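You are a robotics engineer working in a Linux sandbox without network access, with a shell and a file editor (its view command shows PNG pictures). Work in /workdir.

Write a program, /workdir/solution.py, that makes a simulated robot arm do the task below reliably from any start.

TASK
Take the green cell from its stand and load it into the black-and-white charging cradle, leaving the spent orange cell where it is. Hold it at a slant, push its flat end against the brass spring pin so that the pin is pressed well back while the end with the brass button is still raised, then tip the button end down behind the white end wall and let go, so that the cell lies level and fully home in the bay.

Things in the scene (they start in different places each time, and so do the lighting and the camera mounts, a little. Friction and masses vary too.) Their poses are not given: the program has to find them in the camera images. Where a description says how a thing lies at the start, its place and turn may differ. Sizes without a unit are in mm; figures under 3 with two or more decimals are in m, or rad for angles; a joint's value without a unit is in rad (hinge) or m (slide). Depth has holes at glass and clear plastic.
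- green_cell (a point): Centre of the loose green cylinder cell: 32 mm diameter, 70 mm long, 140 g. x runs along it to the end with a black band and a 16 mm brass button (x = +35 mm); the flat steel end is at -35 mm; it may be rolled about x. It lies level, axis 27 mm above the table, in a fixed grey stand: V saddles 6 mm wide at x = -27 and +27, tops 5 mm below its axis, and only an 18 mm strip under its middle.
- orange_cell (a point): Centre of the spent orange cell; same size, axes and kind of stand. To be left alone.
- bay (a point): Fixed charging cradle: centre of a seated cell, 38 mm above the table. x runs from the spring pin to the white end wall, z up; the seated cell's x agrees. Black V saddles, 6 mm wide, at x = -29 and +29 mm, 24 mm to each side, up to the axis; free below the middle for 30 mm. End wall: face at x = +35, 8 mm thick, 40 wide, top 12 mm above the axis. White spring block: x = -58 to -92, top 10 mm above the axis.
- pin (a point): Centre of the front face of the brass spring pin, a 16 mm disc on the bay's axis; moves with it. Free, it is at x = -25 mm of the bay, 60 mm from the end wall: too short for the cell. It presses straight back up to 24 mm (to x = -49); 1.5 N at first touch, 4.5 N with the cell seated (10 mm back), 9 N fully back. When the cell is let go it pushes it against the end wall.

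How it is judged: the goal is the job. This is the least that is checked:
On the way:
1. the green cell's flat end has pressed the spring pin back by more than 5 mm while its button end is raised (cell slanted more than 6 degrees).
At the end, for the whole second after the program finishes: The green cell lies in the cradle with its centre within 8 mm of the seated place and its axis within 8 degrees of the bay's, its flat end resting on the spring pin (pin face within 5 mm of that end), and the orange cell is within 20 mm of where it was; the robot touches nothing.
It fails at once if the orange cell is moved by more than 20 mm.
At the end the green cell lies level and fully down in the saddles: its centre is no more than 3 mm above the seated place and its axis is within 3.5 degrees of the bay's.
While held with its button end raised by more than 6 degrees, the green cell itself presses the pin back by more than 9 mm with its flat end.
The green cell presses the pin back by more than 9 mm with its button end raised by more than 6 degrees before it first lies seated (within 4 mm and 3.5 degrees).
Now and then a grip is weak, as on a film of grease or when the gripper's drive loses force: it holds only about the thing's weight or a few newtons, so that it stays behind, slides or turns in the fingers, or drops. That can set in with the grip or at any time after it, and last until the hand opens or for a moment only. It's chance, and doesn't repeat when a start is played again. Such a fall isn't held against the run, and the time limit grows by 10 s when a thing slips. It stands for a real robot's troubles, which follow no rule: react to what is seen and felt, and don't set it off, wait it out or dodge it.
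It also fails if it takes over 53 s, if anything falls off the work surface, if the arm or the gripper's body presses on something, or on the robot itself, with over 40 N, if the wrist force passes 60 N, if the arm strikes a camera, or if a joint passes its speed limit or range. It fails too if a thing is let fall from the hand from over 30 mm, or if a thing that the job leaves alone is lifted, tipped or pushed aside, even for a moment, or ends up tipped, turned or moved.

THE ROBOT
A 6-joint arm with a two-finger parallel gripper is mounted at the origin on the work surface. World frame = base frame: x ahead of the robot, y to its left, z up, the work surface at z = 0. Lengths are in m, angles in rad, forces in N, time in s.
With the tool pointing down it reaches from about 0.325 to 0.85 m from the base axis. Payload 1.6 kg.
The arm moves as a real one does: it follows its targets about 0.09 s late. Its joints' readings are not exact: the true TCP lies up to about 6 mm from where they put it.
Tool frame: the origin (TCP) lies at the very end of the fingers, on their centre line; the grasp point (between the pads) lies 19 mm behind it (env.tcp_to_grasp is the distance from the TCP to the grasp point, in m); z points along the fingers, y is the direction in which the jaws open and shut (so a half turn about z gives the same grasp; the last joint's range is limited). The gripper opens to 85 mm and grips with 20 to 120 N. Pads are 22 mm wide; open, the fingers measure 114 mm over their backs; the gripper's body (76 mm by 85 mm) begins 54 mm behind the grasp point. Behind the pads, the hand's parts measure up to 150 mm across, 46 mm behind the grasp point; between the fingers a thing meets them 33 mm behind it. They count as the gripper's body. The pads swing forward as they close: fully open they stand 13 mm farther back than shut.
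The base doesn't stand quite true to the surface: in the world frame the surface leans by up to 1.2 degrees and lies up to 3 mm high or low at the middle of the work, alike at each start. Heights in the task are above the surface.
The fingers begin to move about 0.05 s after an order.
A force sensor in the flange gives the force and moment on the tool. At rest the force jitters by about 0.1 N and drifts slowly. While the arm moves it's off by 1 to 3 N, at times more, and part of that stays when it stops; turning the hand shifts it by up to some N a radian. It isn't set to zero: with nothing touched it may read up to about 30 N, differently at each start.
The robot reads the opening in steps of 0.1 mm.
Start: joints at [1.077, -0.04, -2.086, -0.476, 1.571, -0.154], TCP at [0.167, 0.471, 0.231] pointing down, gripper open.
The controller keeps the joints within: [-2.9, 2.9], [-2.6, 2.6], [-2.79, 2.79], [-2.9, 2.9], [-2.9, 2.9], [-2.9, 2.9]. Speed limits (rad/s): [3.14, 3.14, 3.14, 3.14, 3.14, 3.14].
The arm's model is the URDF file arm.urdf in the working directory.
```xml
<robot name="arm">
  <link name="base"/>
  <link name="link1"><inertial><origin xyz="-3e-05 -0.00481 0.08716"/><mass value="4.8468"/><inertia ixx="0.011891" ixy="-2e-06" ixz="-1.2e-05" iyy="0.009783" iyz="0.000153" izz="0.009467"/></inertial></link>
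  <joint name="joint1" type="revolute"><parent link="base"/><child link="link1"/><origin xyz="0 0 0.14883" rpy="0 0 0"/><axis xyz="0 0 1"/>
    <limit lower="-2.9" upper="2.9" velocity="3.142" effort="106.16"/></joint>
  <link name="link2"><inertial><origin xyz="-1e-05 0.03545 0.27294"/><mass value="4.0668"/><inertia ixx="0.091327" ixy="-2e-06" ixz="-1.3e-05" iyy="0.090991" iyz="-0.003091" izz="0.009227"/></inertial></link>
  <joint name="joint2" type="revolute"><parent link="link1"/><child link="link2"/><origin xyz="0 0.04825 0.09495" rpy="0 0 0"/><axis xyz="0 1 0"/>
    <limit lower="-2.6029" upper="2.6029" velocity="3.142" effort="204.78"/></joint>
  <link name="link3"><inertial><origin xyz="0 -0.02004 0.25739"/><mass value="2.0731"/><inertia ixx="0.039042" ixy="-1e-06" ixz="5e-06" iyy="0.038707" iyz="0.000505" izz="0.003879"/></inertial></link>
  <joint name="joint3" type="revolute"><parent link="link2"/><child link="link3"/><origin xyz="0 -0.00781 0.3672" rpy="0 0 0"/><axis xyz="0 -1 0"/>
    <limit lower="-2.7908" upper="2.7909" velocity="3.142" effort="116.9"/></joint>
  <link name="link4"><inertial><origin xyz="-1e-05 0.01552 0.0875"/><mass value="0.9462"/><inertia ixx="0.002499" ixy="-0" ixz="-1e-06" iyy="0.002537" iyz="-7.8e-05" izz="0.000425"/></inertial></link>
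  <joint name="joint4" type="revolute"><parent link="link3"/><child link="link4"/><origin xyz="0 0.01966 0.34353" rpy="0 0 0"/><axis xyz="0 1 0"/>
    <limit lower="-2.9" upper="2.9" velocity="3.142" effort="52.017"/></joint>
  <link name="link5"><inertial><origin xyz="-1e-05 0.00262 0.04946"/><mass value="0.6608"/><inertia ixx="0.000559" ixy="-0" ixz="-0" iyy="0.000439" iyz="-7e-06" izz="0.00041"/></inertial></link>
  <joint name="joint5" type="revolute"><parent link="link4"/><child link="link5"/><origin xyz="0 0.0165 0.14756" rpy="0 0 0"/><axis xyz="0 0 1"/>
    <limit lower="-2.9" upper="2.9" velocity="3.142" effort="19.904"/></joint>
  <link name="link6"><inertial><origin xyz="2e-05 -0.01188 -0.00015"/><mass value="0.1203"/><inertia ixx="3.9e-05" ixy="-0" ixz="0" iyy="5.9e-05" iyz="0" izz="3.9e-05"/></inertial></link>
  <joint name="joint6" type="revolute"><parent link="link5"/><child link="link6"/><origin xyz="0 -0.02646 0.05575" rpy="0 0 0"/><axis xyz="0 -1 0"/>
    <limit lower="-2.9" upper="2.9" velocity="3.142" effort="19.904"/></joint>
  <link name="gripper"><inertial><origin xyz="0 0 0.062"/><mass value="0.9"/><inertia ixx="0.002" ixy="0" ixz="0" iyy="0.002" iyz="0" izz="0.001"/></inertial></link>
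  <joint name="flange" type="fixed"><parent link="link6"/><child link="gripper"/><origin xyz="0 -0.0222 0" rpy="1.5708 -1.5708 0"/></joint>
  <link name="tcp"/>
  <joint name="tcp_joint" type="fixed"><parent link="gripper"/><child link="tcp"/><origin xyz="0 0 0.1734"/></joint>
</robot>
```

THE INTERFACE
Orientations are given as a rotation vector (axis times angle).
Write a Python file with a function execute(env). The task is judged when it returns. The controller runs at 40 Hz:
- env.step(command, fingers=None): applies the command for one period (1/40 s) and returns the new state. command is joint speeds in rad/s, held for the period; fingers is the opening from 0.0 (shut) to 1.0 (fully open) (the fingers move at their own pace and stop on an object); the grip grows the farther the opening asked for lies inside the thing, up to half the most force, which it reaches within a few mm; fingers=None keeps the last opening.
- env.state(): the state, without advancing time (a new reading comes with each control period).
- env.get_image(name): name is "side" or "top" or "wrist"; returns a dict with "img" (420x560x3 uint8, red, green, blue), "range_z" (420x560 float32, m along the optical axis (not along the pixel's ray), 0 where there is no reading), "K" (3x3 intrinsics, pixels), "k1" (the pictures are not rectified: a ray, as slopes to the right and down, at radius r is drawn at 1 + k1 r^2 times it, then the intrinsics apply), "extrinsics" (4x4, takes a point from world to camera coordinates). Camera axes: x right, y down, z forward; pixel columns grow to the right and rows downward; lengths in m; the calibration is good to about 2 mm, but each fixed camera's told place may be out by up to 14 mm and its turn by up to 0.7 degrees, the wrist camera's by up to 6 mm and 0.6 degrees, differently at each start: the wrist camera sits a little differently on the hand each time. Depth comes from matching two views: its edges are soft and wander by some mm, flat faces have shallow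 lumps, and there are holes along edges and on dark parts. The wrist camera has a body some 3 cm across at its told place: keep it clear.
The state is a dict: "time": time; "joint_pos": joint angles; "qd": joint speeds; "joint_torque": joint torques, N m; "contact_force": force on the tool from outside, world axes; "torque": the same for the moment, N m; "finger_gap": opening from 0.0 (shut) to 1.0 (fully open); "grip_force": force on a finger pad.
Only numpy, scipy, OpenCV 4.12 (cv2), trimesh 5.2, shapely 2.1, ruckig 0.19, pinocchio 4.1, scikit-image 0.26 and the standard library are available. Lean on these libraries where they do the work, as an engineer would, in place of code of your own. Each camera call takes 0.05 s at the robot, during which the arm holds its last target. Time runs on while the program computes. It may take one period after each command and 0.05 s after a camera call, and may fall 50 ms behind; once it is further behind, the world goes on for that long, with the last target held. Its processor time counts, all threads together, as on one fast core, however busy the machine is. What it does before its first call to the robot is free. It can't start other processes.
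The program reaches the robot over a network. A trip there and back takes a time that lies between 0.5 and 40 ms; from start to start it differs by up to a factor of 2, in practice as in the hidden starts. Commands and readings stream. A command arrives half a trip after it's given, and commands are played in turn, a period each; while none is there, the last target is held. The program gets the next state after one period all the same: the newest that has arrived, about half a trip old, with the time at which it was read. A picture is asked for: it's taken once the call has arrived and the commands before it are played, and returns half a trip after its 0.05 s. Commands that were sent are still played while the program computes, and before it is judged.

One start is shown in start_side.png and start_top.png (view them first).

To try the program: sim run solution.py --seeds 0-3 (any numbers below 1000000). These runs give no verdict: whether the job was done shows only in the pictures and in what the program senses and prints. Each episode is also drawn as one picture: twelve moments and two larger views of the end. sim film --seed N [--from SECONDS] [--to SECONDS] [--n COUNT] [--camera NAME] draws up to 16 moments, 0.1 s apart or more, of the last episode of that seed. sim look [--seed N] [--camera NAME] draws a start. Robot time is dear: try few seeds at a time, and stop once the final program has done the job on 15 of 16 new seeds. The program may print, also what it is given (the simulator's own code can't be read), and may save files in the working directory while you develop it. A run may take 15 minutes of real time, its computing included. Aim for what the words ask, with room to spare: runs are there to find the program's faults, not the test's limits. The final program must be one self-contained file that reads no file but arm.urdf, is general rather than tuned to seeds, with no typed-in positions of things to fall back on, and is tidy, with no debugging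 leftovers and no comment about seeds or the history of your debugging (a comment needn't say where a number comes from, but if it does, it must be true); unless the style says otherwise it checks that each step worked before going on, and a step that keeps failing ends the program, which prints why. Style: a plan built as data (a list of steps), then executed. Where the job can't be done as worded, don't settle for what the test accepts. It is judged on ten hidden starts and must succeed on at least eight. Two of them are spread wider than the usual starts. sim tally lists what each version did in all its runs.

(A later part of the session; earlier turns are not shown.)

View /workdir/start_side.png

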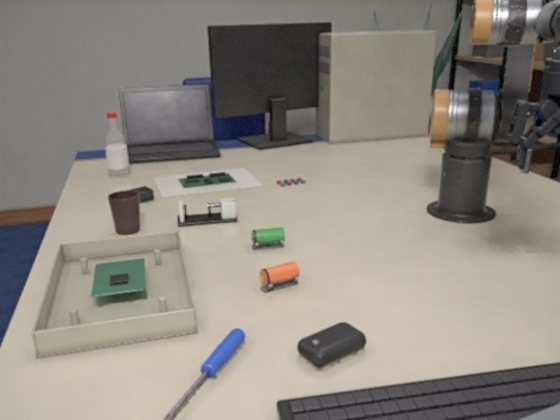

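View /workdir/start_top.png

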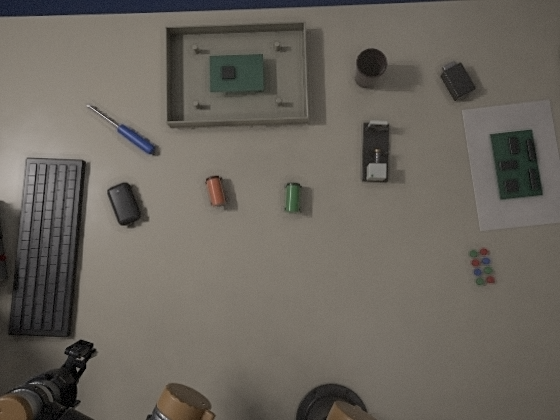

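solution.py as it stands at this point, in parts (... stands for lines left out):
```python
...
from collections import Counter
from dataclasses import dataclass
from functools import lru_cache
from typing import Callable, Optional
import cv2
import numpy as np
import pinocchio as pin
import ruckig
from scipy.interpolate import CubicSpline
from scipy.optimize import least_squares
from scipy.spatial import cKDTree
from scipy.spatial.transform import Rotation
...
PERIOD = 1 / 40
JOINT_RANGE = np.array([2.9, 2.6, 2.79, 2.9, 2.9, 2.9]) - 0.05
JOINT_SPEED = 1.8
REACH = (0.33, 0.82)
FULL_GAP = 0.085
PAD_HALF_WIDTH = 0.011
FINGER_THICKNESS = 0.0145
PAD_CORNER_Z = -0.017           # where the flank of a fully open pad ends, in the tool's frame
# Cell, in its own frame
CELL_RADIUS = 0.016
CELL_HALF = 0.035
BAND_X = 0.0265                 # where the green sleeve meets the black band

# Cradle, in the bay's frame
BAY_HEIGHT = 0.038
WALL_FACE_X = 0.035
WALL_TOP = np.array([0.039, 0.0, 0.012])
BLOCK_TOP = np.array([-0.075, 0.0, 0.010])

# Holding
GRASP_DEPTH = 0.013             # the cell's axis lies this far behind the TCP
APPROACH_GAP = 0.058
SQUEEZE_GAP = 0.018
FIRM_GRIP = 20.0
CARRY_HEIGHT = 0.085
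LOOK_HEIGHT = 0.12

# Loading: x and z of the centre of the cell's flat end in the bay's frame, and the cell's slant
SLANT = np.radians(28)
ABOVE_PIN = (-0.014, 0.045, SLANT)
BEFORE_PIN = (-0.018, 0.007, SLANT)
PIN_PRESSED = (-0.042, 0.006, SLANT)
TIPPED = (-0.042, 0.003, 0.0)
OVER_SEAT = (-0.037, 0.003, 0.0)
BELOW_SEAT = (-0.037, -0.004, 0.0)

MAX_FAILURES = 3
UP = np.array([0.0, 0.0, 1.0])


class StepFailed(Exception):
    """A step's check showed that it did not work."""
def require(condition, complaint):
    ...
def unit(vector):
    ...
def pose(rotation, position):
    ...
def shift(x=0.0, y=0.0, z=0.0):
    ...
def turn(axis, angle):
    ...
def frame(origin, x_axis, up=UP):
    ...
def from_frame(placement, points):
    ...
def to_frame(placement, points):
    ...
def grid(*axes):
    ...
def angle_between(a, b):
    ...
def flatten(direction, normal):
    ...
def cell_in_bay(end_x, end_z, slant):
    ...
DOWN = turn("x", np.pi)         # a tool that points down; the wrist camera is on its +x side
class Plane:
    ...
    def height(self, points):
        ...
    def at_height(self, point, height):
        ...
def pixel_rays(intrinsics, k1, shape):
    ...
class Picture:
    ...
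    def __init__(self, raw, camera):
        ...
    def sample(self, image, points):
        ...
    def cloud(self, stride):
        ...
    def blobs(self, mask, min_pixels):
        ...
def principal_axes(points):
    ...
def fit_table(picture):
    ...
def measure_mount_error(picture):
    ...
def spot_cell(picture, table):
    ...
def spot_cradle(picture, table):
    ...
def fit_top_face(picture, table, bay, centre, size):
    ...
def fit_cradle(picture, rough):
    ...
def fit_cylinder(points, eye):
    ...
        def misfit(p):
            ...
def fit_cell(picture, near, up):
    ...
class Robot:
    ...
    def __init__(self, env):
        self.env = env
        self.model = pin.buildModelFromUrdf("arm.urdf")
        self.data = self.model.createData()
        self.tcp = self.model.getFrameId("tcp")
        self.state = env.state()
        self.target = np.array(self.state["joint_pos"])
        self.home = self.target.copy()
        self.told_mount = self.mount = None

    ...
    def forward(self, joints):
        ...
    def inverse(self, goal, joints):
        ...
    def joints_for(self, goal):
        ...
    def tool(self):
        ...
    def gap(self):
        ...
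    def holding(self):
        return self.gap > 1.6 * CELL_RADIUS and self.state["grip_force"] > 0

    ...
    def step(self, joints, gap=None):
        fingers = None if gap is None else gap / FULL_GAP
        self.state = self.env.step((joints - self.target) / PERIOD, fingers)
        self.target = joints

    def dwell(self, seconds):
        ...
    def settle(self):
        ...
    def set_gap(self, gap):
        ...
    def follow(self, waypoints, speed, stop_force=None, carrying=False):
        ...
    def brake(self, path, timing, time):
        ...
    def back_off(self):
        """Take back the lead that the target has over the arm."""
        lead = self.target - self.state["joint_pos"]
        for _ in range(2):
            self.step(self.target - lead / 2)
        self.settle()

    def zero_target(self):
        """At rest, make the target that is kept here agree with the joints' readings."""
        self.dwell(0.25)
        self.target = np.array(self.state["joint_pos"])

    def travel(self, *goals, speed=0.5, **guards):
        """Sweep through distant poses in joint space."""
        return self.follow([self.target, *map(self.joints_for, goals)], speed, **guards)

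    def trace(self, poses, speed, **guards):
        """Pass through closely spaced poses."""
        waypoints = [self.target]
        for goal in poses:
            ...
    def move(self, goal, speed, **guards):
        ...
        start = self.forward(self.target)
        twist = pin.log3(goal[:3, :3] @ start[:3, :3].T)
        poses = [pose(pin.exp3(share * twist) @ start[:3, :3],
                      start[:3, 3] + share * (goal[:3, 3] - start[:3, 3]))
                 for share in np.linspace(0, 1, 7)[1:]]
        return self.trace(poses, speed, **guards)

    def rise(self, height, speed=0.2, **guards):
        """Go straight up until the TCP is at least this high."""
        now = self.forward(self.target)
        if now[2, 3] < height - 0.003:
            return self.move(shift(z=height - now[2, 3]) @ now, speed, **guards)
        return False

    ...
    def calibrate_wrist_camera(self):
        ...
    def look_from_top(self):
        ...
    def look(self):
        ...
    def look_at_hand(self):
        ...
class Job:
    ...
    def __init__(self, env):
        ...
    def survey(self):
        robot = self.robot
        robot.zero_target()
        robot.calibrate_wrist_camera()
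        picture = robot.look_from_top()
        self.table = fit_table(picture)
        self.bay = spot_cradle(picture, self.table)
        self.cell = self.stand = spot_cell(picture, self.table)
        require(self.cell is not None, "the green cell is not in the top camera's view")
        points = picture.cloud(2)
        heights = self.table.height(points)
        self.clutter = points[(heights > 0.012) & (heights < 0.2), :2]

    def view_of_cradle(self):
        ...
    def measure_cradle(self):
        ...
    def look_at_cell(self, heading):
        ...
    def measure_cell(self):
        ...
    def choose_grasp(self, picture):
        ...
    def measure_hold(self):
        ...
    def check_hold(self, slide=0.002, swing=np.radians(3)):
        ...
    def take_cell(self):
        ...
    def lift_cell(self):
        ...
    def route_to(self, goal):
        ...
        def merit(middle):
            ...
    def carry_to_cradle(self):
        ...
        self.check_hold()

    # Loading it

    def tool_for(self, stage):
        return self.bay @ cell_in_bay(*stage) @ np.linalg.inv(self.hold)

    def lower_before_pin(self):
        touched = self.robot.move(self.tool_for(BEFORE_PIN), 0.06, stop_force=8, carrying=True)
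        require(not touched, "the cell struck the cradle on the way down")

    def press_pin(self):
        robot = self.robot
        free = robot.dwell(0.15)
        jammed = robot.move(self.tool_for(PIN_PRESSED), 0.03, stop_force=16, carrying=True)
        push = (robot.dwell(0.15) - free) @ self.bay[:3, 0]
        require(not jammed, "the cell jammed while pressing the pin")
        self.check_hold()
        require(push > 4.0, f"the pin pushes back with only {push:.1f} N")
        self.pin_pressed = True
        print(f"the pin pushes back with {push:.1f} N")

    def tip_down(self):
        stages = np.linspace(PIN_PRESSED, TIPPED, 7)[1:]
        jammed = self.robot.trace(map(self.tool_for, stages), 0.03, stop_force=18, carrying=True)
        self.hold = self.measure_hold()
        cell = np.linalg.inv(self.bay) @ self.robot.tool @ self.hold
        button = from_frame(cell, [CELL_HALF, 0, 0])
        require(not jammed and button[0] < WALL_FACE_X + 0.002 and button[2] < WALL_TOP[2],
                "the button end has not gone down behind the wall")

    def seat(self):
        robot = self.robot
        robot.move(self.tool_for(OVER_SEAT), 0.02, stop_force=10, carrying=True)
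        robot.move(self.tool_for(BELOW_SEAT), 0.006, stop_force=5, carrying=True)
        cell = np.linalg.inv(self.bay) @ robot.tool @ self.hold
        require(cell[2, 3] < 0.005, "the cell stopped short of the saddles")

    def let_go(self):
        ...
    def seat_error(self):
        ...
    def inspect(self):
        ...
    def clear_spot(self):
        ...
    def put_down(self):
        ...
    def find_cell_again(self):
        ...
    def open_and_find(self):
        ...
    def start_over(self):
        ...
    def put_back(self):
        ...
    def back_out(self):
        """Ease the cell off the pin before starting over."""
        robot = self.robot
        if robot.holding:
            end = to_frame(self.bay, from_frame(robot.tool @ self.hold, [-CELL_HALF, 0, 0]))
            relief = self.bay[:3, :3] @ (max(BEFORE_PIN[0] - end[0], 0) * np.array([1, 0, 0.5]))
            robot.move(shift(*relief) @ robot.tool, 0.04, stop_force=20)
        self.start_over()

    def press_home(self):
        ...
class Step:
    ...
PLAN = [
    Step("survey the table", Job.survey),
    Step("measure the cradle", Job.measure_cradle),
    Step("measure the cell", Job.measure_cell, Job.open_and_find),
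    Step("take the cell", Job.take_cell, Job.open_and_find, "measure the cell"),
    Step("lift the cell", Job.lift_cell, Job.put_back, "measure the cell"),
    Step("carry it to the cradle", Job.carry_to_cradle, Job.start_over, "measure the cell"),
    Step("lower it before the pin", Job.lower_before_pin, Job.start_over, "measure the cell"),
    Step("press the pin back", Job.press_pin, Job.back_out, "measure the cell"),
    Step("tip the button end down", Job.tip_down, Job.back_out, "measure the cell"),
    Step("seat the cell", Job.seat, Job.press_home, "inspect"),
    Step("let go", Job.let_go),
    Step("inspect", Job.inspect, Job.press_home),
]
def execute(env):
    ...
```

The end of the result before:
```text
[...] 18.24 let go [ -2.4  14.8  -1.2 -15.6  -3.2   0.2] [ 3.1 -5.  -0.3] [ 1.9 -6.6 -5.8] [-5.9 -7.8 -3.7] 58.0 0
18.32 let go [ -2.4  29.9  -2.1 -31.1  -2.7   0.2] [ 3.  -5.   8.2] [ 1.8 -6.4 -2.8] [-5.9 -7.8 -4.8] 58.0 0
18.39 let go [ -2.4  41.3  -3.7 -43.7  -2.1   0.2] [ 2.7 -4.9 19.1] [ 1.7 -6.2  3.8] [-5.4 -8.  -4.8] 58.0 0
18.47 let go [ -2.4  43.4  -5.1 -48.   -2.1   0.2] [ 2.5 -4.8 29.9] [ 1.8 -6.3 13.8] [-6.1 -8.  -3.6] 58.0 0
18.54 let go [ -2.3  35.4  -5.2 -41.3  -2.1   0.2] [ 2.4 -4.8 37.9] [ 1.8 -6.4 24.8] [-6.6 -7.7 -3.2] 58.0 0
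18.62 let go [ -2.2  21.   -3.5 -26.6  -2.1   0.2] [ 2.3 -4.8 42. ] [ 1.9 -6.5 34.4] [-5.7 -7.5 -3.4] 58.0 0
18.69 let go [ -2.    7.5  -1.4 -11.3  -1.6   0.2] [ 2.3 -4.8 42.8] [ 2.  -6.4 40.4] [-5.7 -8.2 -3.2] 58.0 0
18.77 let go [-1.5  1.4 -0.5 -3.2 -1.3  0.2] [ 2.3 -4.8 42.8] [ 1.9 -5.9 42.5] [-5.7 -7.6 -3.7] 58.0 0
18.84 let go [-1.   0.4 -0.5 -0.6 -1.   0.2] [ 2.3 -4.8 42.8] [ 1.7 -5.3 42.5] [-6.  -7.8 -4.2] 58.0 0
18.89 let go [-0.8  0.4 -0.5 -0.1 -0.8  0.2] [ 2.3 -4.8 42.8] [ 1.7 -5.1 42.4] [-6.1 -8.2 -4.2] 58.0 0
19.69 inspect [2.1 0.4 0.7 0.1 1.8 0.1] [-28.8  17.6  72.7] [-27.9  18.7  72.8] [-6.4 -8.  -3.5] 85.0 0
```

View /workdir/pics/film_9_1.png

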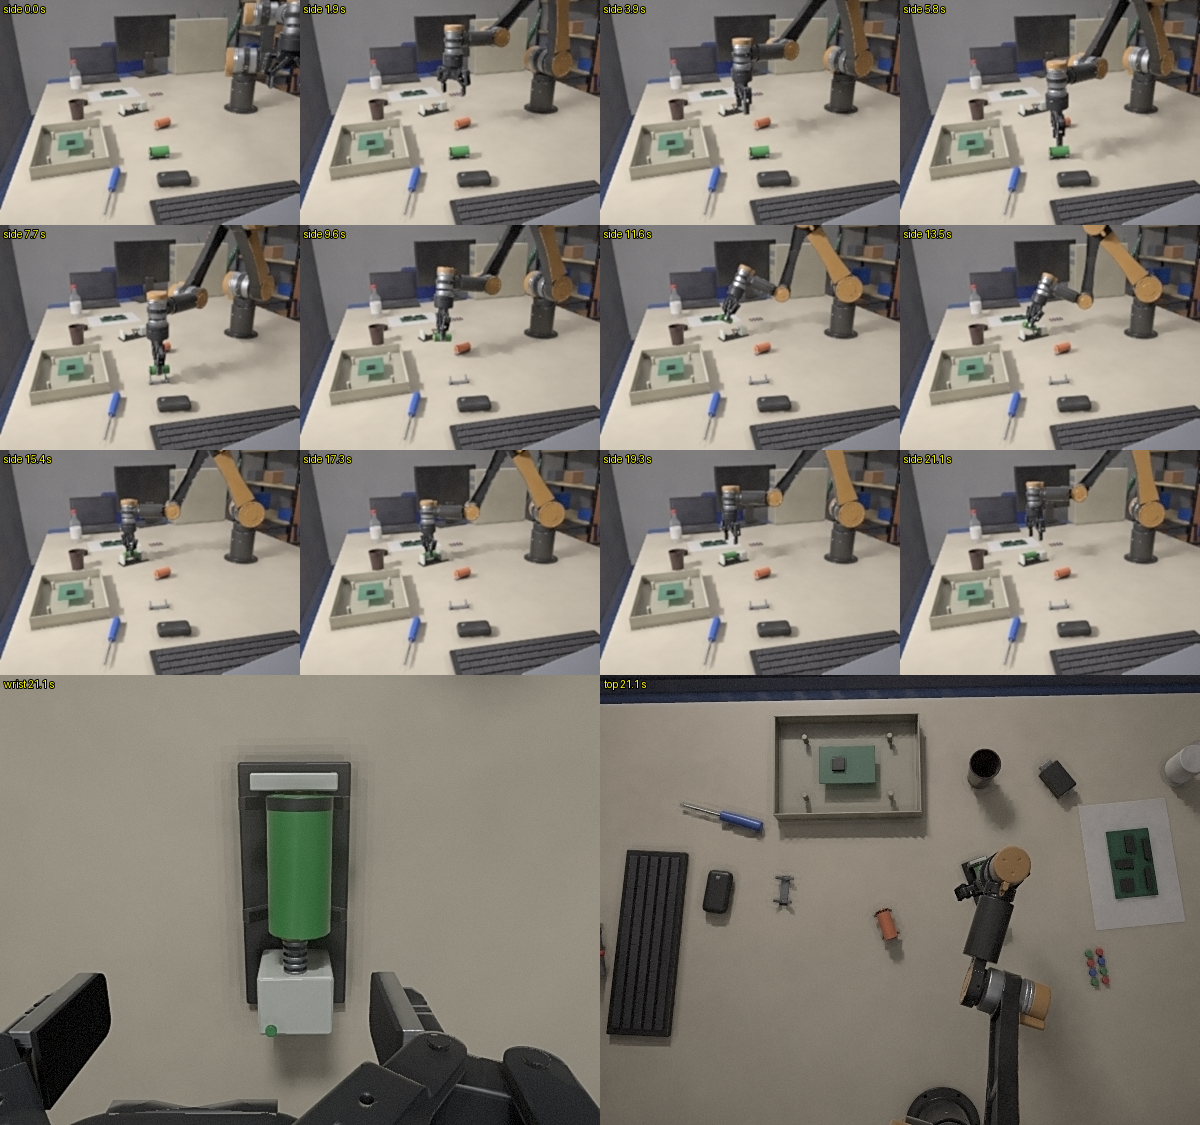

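```bash
cd /workdir; python3 - <<'E'
s=open('solution.py').read()
def rep(a,b):
    global s
    assert s.count(a)==1,a
    s=s.replace(a,b)
rep('''        self.told_mount = self.mount = None
''','''        self.rests = 0
        self.ordered_gap = FULL_GAP
        self.told_mount = self.mount = None
''')
rep('''        return self.gap > 1.6 * CELL_RADIUS and self.state["grip_force"] > 0''','''        return self.ordered_gap < 1.6 * CELL_RADIUS < self.gap''')
rep('''        fingers = None if gap is None else gap / FULL_GAP
        self.state = self.env.step((joints - self.target) / PERIOD, fingers)
''','''        if gap is not None:
            self.ordered_gap = gap
        self.state = self.env.step((joints - self.target) / PERIOD, self.ordered_gap / FULL_GAP)
''')
rep('''    def zero_target(self):
        """At rest, make the target that is kept here agree with the joints' readings."""
        self.dwell(0.25)
        self.target = np.array(self.state["joint_pos"])

''','')
rep('''        return self.follow([self.target, *map(self.joints_for, goals)], speed, **guards)
''','''        self.follow([self.target, *map(self.joints_for, goals)], speed, **guards)
        # Commands are speeds, so the controller's own target is known only from where the arm
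        # comes to rest. Averaging over the rests takes out the joints' friction.
        self.rests += 1
        self.target = self.target + (self.state["joint_pos"] - self.target) / self.rests
''')
rep('''    def rise(self''','''    def nestle(self, axes, force, max_depth):
        """Press down along `axes`' z, yielding along its y, until the hand sinks no farther."""
        start = self.forward(self.target)
        baseline = self.dwell(0.1)
        mobility = np.array([0, 0.0009, 0.0006])        # m/s per N
        offsets = [np.zeros(3)]
        for _ in range(round(4.0 / PERIOD)):
            felt = (self.state["contact_force"] - baseline) @ axes
            if felt[2] < 0.25 * force and abs(felt[1]) < 0.25 * force:
                felt[1] = 0
            offsets.append(offsets[-1] + PERIOD * mobility * (felt - force * UP))
            self.step(self.inverse(shift(*axes @ offsets[-1]) @ start, self.target))
            if offsets[-1][2] < -max_depth:
                break
            if len(offsets) > 12 and np.linalg.norm(offsets[-1] - offsets[-12]) < 0.0002:
                break

    def rise(self''')
rep("        robot.zero_target()\n","        robot.dwell(0.1)\n")
rep("BELOW_SEAT = (-0.037, -0.004, 0.0)\n","SEATING_FORCE = 9.0\n")
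rep("OVER_SEAT = (-0.037, 0.003, 0.0)","OVER_SEAT = (-0.0365, 0.003, 0.0)")
rep('''        robot.move(self.tool_for(BELOW_SEAT), 0.006, stop_force=5, carrying=True)
        cell = np.linalg.inv(self.bay) @ robot.tool @ self.hold
        require(cell[2, 3] < 0.005, "the cell stopped short of the saddles")''','''        robot.nestle(self.bay[:3, :3], SEATING_FORCE, max_depth=0.009)
        require(self.held_point(0)[2] < 0.003, "the cell stopped short of the saddles")''')
rep('''    def lower_before_pin(self):''','''    def held_point(self, along):
        """A point on the held cell's axis, in the bay's frame."""
        return to_frame(self.bay, from_frame(self.robot.tool @ self.hold, [along, 0, 0]))

    def lower_before_pin(self):''')
rep('''        require(push > 4.0, f"the pin pushes back with only {push:.1f} N")
        self.pin_pressed = True
        print(f"the pin pushes back with {push:.1f} N")''','''        depth = PIN_FREE_X - self.held_point(-CELL_HALF)[0]
        finding = f"the pin is {1000 * depth:.1f} mm back and pushes with {push:.1f} N"
        require(depth > 0.013 and push > 3.5, finding)
        self.pin_pressed = True
        print(finding)''')
rep("WALL_FACE_X = 0.035\n","PIN_FREE_X = -0.025\nWALL_FACE_X = 0.035\n")
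rep('''        cell = np.linalg.inv(self.bay) @ self.robot.tool @ self.hold
        button = from_frame(cell, [CELL_HALF, 0, 0])
''','''        button = self.held_point(CELL_HALF)
''')
rep("stages), 0.03, stop_force=18","stages), 0.025, stop_force=18")
rep('''            end = to_frame(self.bay, from_frame(robot.tool @ self.hold, [-CELL_HALF, 0, 0]))
''','''            end = self.held_point(-CELL_HALF)
''')
open('solution.py','w').write(s)
E
cat solution.py dev/harness.py > dev/t.py; sim run dev/t.py --seeds 1-4
```

```text
seed 1: ran (27.76 s, 0.16 s of it while the program computed)
  peaks (forces smoothed over 0.04 s; joint_speed as a share of its limit): {'wrist_N': 21.63, 'joint_speed': 0.42}
  printed:
      0.1 survey the tab gap 85.0 grip 0 F [-2.3 -8.6 -3.8] 
      2.5 measure the cr gap 85.0 grip 0 F [-5.3 -7.5 -4. ] 
      4.4 measure the ce gap 85.0 grip 0 F [-8.1 -6.2 -3.8] 
      6.9 take the cell  gap 30.0 grip 60 F [-6.9 -6.  -1.1] hold [  0.1  -0.2 -12.8] [0.  0.2] end [ 94.2 450.2 -12.7] ax [-22.9  -0. ]
      8.1 lift the cell  gap 30.0 grip 59 F [-7.6 -6.5 -5.2] hold [ -0.1  -0.3 -12.8] [-0.2  0.1] end [ 91.8 451.2  63.9] ax [-22.7  -0. ]
     10.9 carry it to th gap 30.0 grip 59 F [-7.1 -7.6 -7.4] hold [ -0.4   0.  -13. ] [-0.7  0.6] end [-14.6  -1.7  46. ] ax [ 0.6 27.5]
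     12.1 lower it befor gap 30.0 grip 59 F [-7.4 -7.9 -7.5] hold [ -0.4   0.  -13. ] [-0.7  0.6] end [-18.1   0.2   6.7] ax [-0. 28.]
    the pin is 15.7 mm back and pushes with 7.2 N
     13.7 press the pin  gap 30.0 grip 59 F [-0.6 -7.2 -4.4] hold [ -0.2  -0.2 -12.9] [-0.2  0.3] end [-40.7   1.2   6.3] ax [-0.5 28.5]
     15.2 tip the button gap 30.0 grip 60 F [ 0.5 -8.4 -3.9] hold [ -0.   -0.2 -12.9] [-0.3  0.5] end [-41.8   0.    3. ] ax [0.1 0. ]
     17.3 seat the cell  gap 30.0 grip 61 F [-5.2 -6.1  5.8] hold [ -0.   -0.2 -12.9] [-0.3  0.5] end [-35.9  -1.   -0.2] ax [0.  0.2]
     18.6 let go         gap 58.0 grip 0 F [-6.5 -8.  -4.4] 
     19.4 inspect        gap 85.0 grip 0 F [-5.5 -7.9 -4.2] 
    19.4 s: 'inspect' failed: the cell's sleeve cannot be made out
     25.3 R:press_home   gap 0.0 grip 0 F [-5.8 -7.5 -3.6] 
    the cell lies [ 0.7 -0.5 -0.5] mm and 0.8 degrees from the seated pose
     26.3 inspect        gap 85.0 grip 0 F [-5.1 -7.9 -3.8] 
    26.3 s: the cell is loaded
    data/run_1799214315906389523.pkl
seed 2: ran (23.19 s, 0.11 s of it while the program computed)
  peaks (forces smoothed over 0.04 s; joint_speed as a share of its limit): {'wrist_N': 8.26, 'joint_speed': 0.33}
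  printed:
      0.1 survey the tab gap 85.0 grip 0 F [  0.4  -2.8 -12.8] 
      2.9 measure the cr gap 85.0 grip 0 F [ -1.4  -4.4 -13.2] 
      4.8 measure the ce gap 85.0 grip 0 F [ -0.8  -4.7 -12.7] 
      7.2 take the cell  gap 29.8 grip 62 F [-1.8 -9.3 -8.6] hold [ -0.6  -4.6 -15.3] [-0.5  0.5] end [-316.8  408.9   -8.6] ax [-8.4 -0.4]
      8.4 lift the cell  gap 29.8 grip 62 F [ -1.8  -4.6 -14.2] hold [ -0.4  -4.6 -15.4] [-0.5  0.2] end [-319.8  409.2   59.2] ax [-8.2 -0.1]
     12.9 carry it to th gap 29.8 grip 62 F [ -2.2  -5.3 -14.1] hold [ -0.1  -4.8 -15.3] [-0.   0.1] end [-13.7   0.2  45.4] ax [-0.5 28.2]
     14.2 lower it befor gap 29.8 grip 62 F [ -1.8  -4.6 -14.2] hold [ -0.1  -4.8 -15.3] [-0.   0.1] end [-17.9  -0.2   7.1] ax [-0. 28.]
    the pin is 16.7 mm back and pushes with 6.0 N
     15.7 press the pin  gap 29.8 grip 61 F [  4.3  -5.2 -11.5] hold [ -0.4  -4.7 -15.3] [-0.3  0.2] end [-41.7  -0.3   6.7] ax [ 0.3 28. ]
     17.2 tip the button gap 29.8 grip 62 F [  5.3  -4.7 -13.1] hold [ -0.4  -4.7 -15.3] [-0.3  0.4] end [-42.   -0.5   3.2] ax [ 0.1 -0. ]
     19.7 seat the cell  gap 29.8 grip 62 F [ 0.9 -4.9 -5.1] hold [ -0.4  -4.7 -15.3] [-0.3  0.4] end [-35.6   0.5  -0.8] ax [0.1 0.3]
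     21.0 let go         gap 58.0 grip 0 F [ -1.3  -5.1 -12.9] 
    the cell lies [ 0.7 -0.1 -0.7] mm and 0.4 degrees from the seated pose
     21.8 inspect        gap 85.0 grip 0 F [ -1.2  -5.  -12.7] 
    21.8 s: the cell is loaded
    data/run_1799214307339418660.pkl
seed 3: ran (57.48 s, 0.09 s of it while the program computed)
  peaks (forces smoothed over 0.04 s; joint_speed as a share of its limit): {'wrist_N': 9.06, 'joint_speed': 0.43}
  printed:
      0.1 survey the tab gap 85.0 grip 0 F [ 4.4 -0.2  0.8] 
      3.0 measure the cr gap 85.0 grip 0 F [ 4.6 -2.4  0.5] 
      4.8 measure the ce gap 85.0 grip 0 F [ 4.2 -2.5  0.4] 
    4.8 s: 'measure the cell' failed: the cell's sleeve cannot be made out
      6.1 R:open_and_fin gap 85.0 grip 0 F [ 4.3 -2.5  0. ] 
      7.0 measure the ce gap 85.0 grip 0 F [ 3.8 -2.8  0.1] 
      9.4 take the cell  gap 30.0 grip 60 F [ 3.4 -4.7  4.4] hold [ -0.4  -0.1 -12.6] [-0.8  0.3] end [-14.  465.7 -14.2] ax [-22.5  -0.2]
     10.6 lift the cell  gap 31.0 grip 21 F [ 3.6 -2.3 -1.6] hold [ -0.1  -0.1 -12.8] [-0.2 -0.2] end [-15.8 466.4  60.5] ax [-23.2   0.1]
     13.4 carry it to th gap 31.0 grip 21 F [ 4.3 -1.9 -0.8] hold [ -0.1  -0.2 -12.7] [-0.3 -0.1] end [-14.1  -0.9  45.6] ax [-0. 28.]
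     14.6 lower it befor gap 31.0 grip 21 F [ 4.2 -2.2 -0.8] hold [ -0.1  -0.2 -12.7] [-0.3 -0.1] end [-18.5   0.    6.6] ax [-0. 28.]
     16.1 press the pin  gap 29.9 grip 63 F [10.6 -1.6  2.5] hold [  1.8  -0.1 -11.3] [-0.3 -0.9] end [-38.9   0.4   5.7] ax [-0.  28.9]
    16.1 s: 'press the pin back' failed: the cell has slipped in the fingers by 2.4 mm and 0.7 degrees
     24.4 R:back_out     gap 85.0 grip 0 F [ 4.5 -1.7 -0. ] 
     25.3 measure the ce gap 85.0 grip 0 F [ 4.5 -2.   0.5] 
     27.7 take the cell  gap 30.0 grip 61 F [ 4.8 -2.6  3.4] hold [  0.3  -0.2 -12.7] [-0.3  0.3] end [ -8.5 120.6 -23.2] ax [ 0.1 -0.3]
     28.9 lift the cell  gap 30.8 grip 29 F [ 4.8 -2.2 -1.5] hold [  0.5  -0.2 -12.9] [-0.1 -0. ] end [-10.7 121.2  61. ] ax [-0.1 -0.1]
     30.2 carry it to th gap 30.8 grip 29 F [ 4.4 -1.9 -0.2] hold [  0.4  -0.2 -12.8] [0.1 0.1] end [-14.1  -0.6  45.8] ax [-0.2 27.9]
     31.4 lower it befor gap 30.8 grip 29 F [ 4.2 -2.  -0.4] hold [  0.4  -0.2 -12.8] [0.1 0.1] end [-18.3   0.3   6.5] ax [-0. 28.]
     33.0 press the pin  gap 29.9 grip 63 F [10.6 -1.4  2.4] hold [  2.5  -0.1 -11.9] [-0.4 -0.7] end [-38.9   0.2   6. ] ax [ 0.5 29. ]
    33.0 s: 'press the pin back' failed: the cell has slipped in the fingers by 2.3 mm and 1.0 degrees
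     41.2 R:back_out     gap 85.0 grip 0 F [ 4.2 -1.9  0.1] 
     42.1 measure the ce gap 85.0 grip 0 F [ 4.9 -2.3  0.8] 
     44.5 take the cell  gap 30.0 grip 61 F [ 4.7 -2.1  3.7] hold [  0.1  -0.2 -12.9] [-0.8  0.4] end [ -8.3 121.  -23.1] ax [ 0.8 -0.4]
     45.8 lift the cell  gap 30.0 grip 60 F [ 4.1 -1.9 -1.6] hold [  0.2  -0.1 -12.9] [-0.3  0.1] end [-10.5 121.5  61.2] ax [ 0.3 -0.3]
     47.0 carry it to th gap 30.0 grip 60 F [ 4.7 -2.1 -0.4] hold [  0.2  -0.2 -12.9] [0.2 0.3] end [-13.9  -0.2  45.9] ax [-0.5 27.9]
     48.2 lower it befor gap 30.0 grip 60 F [ 4.1 -2.  -0.3] hold [  0.2  -0.2 -12.9] [0.2 0.3] end [-18.3   0.4   6.5] ax [-0. 28.]
    the pin is 16.1 mm back and pushes with 7.2 N
     49.8 press the pin  gap 30.0 grip 60 F [11.5 -1.3  2.4] hold [  0.2  -0.2 -13. ] [-0.   0.1] end [-41.1   0.7   6.4] ax [ 0.3 28.4]
     51.3 tip the button gap 30.0 grip 60 F [11.7 -1.9  0.3] hold [  0.3  -0.2 -12.9] [-0.1  0.3] end [-42.1   0.    2.6] ax [ 0.2 -0. ]
     53.8 seat the cell  gap 30.0 grip 61 F [ 6.5 -0.3  9. ] hold [  0.3  -0.2 -12.9] [-0.1  0.3] end [-36.1  -0.6  -1.4] ax [0.1 0.3]
     55.0 let go         gap 58.0 grip 0 F [ 4.4 -1.9  0. ] 
    the cell lies [ 0.6 -0.2 -1.2] mm and 0.6 degrees from the seated pose
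     56.0 inspect        gap 85.0 grip 0 F [ 4.6 -2.   0.8] 
    56.0 s: the cell is loaded
    data/run_1799214376329272064.pkl
seed 4: ran (28.42 s, 0.25 s of it while the program computed)
  peaks (forces smoothed over 0.04 s; joint_speed as a share of its limit): {'wrist_N': 8.01, 'joint_speed': 0.31}
  printed:
      0.1 survey the tab gap 85.0 grip 0 F [-9.8 -4.3 -3.1] 
      3.1 measure the cr gap 85.0 grip 0 F [-10.3   1.9  -3.1] 
      4.9 measure the ce gap 85.0 grip 0 F [-10.1   1.8  -3.2] 
      7.3 take the cell  gap 30.0 grip 60 F [-9.1 -1.3  1.3] hold [ -0.1   0.  -12.6] [-1.   0.2] end [-263.2  374.4  -14. ] ax [-0.8 -0.1]
      8.3 lift the cell  gap 18.0 grip 0 F [-10.3   2.7  -3.3] 
    8.3 s: 'lift the cell' failed: the cell has dropped from the fingers
     10.3 R:put_back     gap 85.0 grip 0 F [-10.4   1.7  -3.2] 
     11.2 measure the ce gap 85.0 grip 0 F [-10.1   1.9  -3.1] 
     13.8 take the cell  gap 30.0 grip 60 F [-10.    2.3   0.5] hold [  0.2  -0.1 -12.8] [-0.6 -0.1] end [-263.3  374.6  -14.2] ax [-1.1  0.2]
     15.0 lift the cell  gap 30.0 grip 60 F [-10.3   1.7  -4.6] hold [  0.1  -0.1 -12.8] [-0.5  0. ] end [-265.8  374.3   60.1] ax [-1.1 -0.1]
     17.7 carry it to th gap 30.0 grip 60 F [-11.1   2.1  -6.3] hold [  0.3   0.  -12.7] [-0.6  0.2] end [-14.   -0.9  45.2] ax [ 0.1 27.8]
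     18.9 lower it befor gap 30.0 grip 60 F [-11.2   1.9  -5.6] hold [  0.3   0.  -12.7] [-0.6  0.2] end [-18.   -0.3   7. ] ax [-0. 28.]
    the pin is 16.1 mm back and pushes with 7.2 N
     20.5 press the pin  gap 30.0 grip 60 F [-3.9  1.1 -3.7] hold [  0.4  -0.1 -12.7] [-0.2 -0.3] end [-41.1   0.5   6.8] ax [-0.4 28.6]
     22.0 tip the button gap 30.0 grip 60 F [-3.7  1.9 -2.5] hold [  0.3  -0.3 -12.7] [-0.1 -0. ] end [-41.9   0.4   3.4] ax [ 0. -0.]
     24.8 seat the cell  gap 30.0 grip 61 F [-8.2  2.   4.5] hold [  0.3  -0.3 -12.7] [-0.1 -0. ] end [-35.5   0.1  -1.1] ax [0.1 0.3]
     26.0 let go         gap 58.0 grip 0 F [-10.4   1.9  -3. ] 
    the cell lies [ 0.8  0.2 -0.7] mm and 0.3 degrees from the seated pose
     27.0 inspect        gap 85.0 grip 0 F [-10.7   1.6  -3.4] 
    27.0 s: the cell is loaded
    data/run_1799214330879748720.pkl
seed 1 drawn, picture: /workdir/pics/film_13_1.png
seed 2 drawn, picture: /workdir/pics/film_13_2.png
seed 3 drawn, picture: /workdir/pics/film_13_3.png
seed 4 drawn, picture: /workdir/pics/film_13_4.png
4 run
```

```bash
cd /workdir; cat > dev/k7.py <<'E'
import pickle,glob,sys,time;sys.path.insert(0,'.');from solution import *
import solution
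np.set_printoptions(precision=2,suppress=True,linewidth=170);inv=np.linalg.inv
ims=[]
for f,name in(('1799214315906389523','inspect'),('1799214376329272064','measure the cell')):
    d=pickle.load(open(f'data/run_{f}.pkl','rb'))
    raw=[p for p in d['pics'] if p[0]==name][0][2]
    P=Picture(raw,inv(d['told']@raw['extrinsics'])@d['mount']);ims.append(raw['img'])
    pts=np.vstack(P.blobs(cv2.erode(np.uint8(P.green),np.ones((5,5)))>0,500));print(pts.mean(0),principal_axes(pts))
    print(fit_cylinder(pts[::len(pts)//500+1],P.camera[:3,3]))
d=pickle.load(open('data/run_1799214307339418660.pkl','rb'));raw=d['pics'][0][2];ims.append(raw['img'])
print(d['told'][:3,3]*1e3,d['mount'][:3,3]*1e3,measure_mount_error(Picture(raw,d['told']))*1e3)
ims+=[p[2]['img'] for p in d['pics'] if p[0][:4] in('take','pres','tip ')]
cv2.imwrite('m.png',np.vstack([np.hstack(ims[:3]),np.hstack(ims[3:6])])[...,::-1])
for f in('1799214376329272064','1799214330879748720'):
    d=pickle.load(open(f'data/run_{f}.pkl','rb'));g=0
    for n,c,ff,s in d['log']:
        if abs(s['grip_force']-g)>4:g=s['grip_force'];print('%.2f %s %.1f %.1f'%(s['time'],n,g,s['finger_gap']*85),s['contact_force']@d['bay'][:3,:3])
E
python3 dev/k7.py
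```

View /workdir/m.png

```text
[ 0.54 -0.1   0.05] (array([[-0.96, -0.29, -0.01],
       [-0.29,  0.96,  0.02],
       [-0.01, -0.02,  1.  ]]), array([0.06, 0.03, 0.01]))
[[ 0.95 -0.31  0.01  0.75]
 [ 0.31  0.95  0.01 -0.04]
 [-0.01 -0.    1.    0.03]
 [ 0.    0.    0.    1.  ]]
[0.55 0.2  0.04] (array([[-0.93,  0.35,  0.03],
       [ 0.36,  0.93,  0.06],
       [ 0.  , -0.06,  1.  ]]), array([0.06, 0.03, 0.01]))
[[ 0.94  0.35 -0.02 -0.02]
 [-0.35  0.93 -0.1   0.42]
 [-0.02  0.1   0.99  0.03]
 [ 0.    0.    0.    1.  ]]
[  64.21   16.17 -142.49] [  71.64   10.24 -148.89] [-7.42  5.93  6.4 ]
9.36 take the cell 60.9 30.0 [ 3.08 -4.94  4.05]
9.60 lift the cell 47.9 30.4 [ 4.26 -3.84  2.04]
9.62 lift the cell 28.6 30.9 [ 4.3  -3.08  1.49]
9.65 lift the cell 22.5 31.0 [ 4.91 -3.02  2.08]
15.29 press the pin back 57.4 29.9 [ 6.07 -2.05  1.24]
15.32 press the pin back 63.0 29.9 [ 6.05 -2.27  0.2 ]
22.35 R:back_out 42.2 30.5 [ 4.15 -1.98  0.73]
22.38 R:back_out 0.0 33.4 [ 3.36 -1.54 -1.06]
27.66 take the cell 61.3 30.0 [ 5.87 -3.39  1.31]
27.93 lift the cell 41.1 30.6 [ 5.35 -2.89  0.77]
27.95 lift the cell 35.0 30.7 [ 5.45 -2.9   1.9 ]
28.00 lift the cell 30.4 30.8 [ 4.99 -2.65 -2.24]
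32.29 press the pin back 63.3 29.9 [ 7.1  -1.96  0.52]
39.15 R:back_out 41.9 30.5 [ 4.15 -1.98  1.55]
39.17 R:back_out 0.0 33.4 [ 3.55 -1.83 -0.34]
44.46 take the cell 61.2 30.0 [ 5.84 -2.72  1.89]
53.88 let go 39.0 30.6 [ 9.57 -2.8   3.59]
53.91 let go 0.0 33.6 [ 2.83 -1.59  1.14]
7.28 take the cell 48.2 30.3 [-14.38  -1.62   6.45]
7.30 take the cell 60.5 30.0 [-8.4  -0.6   2.29]
7.53 lift the cell 29.8 30.8 [-8.98  0.47 -2.09]
7.56 lift the cell 14.2 31.3 [-9.56  1.07 -3.24]
7.58 lift the cell 8.2 31.5 [-9.5   1.44 -2.67]
7.81 lift the cell 2.8 31.6 [-9.43  1.94 -4.18]
13.71 take the cell 48.4 30.3 [-13.48   0.64   4.85]
13.73 take the cell 60.5 30.0 [-9.22  2.57  1.19]
24.85 let go 0.0 32.5 [-9.32  1.81 -2.08]
```

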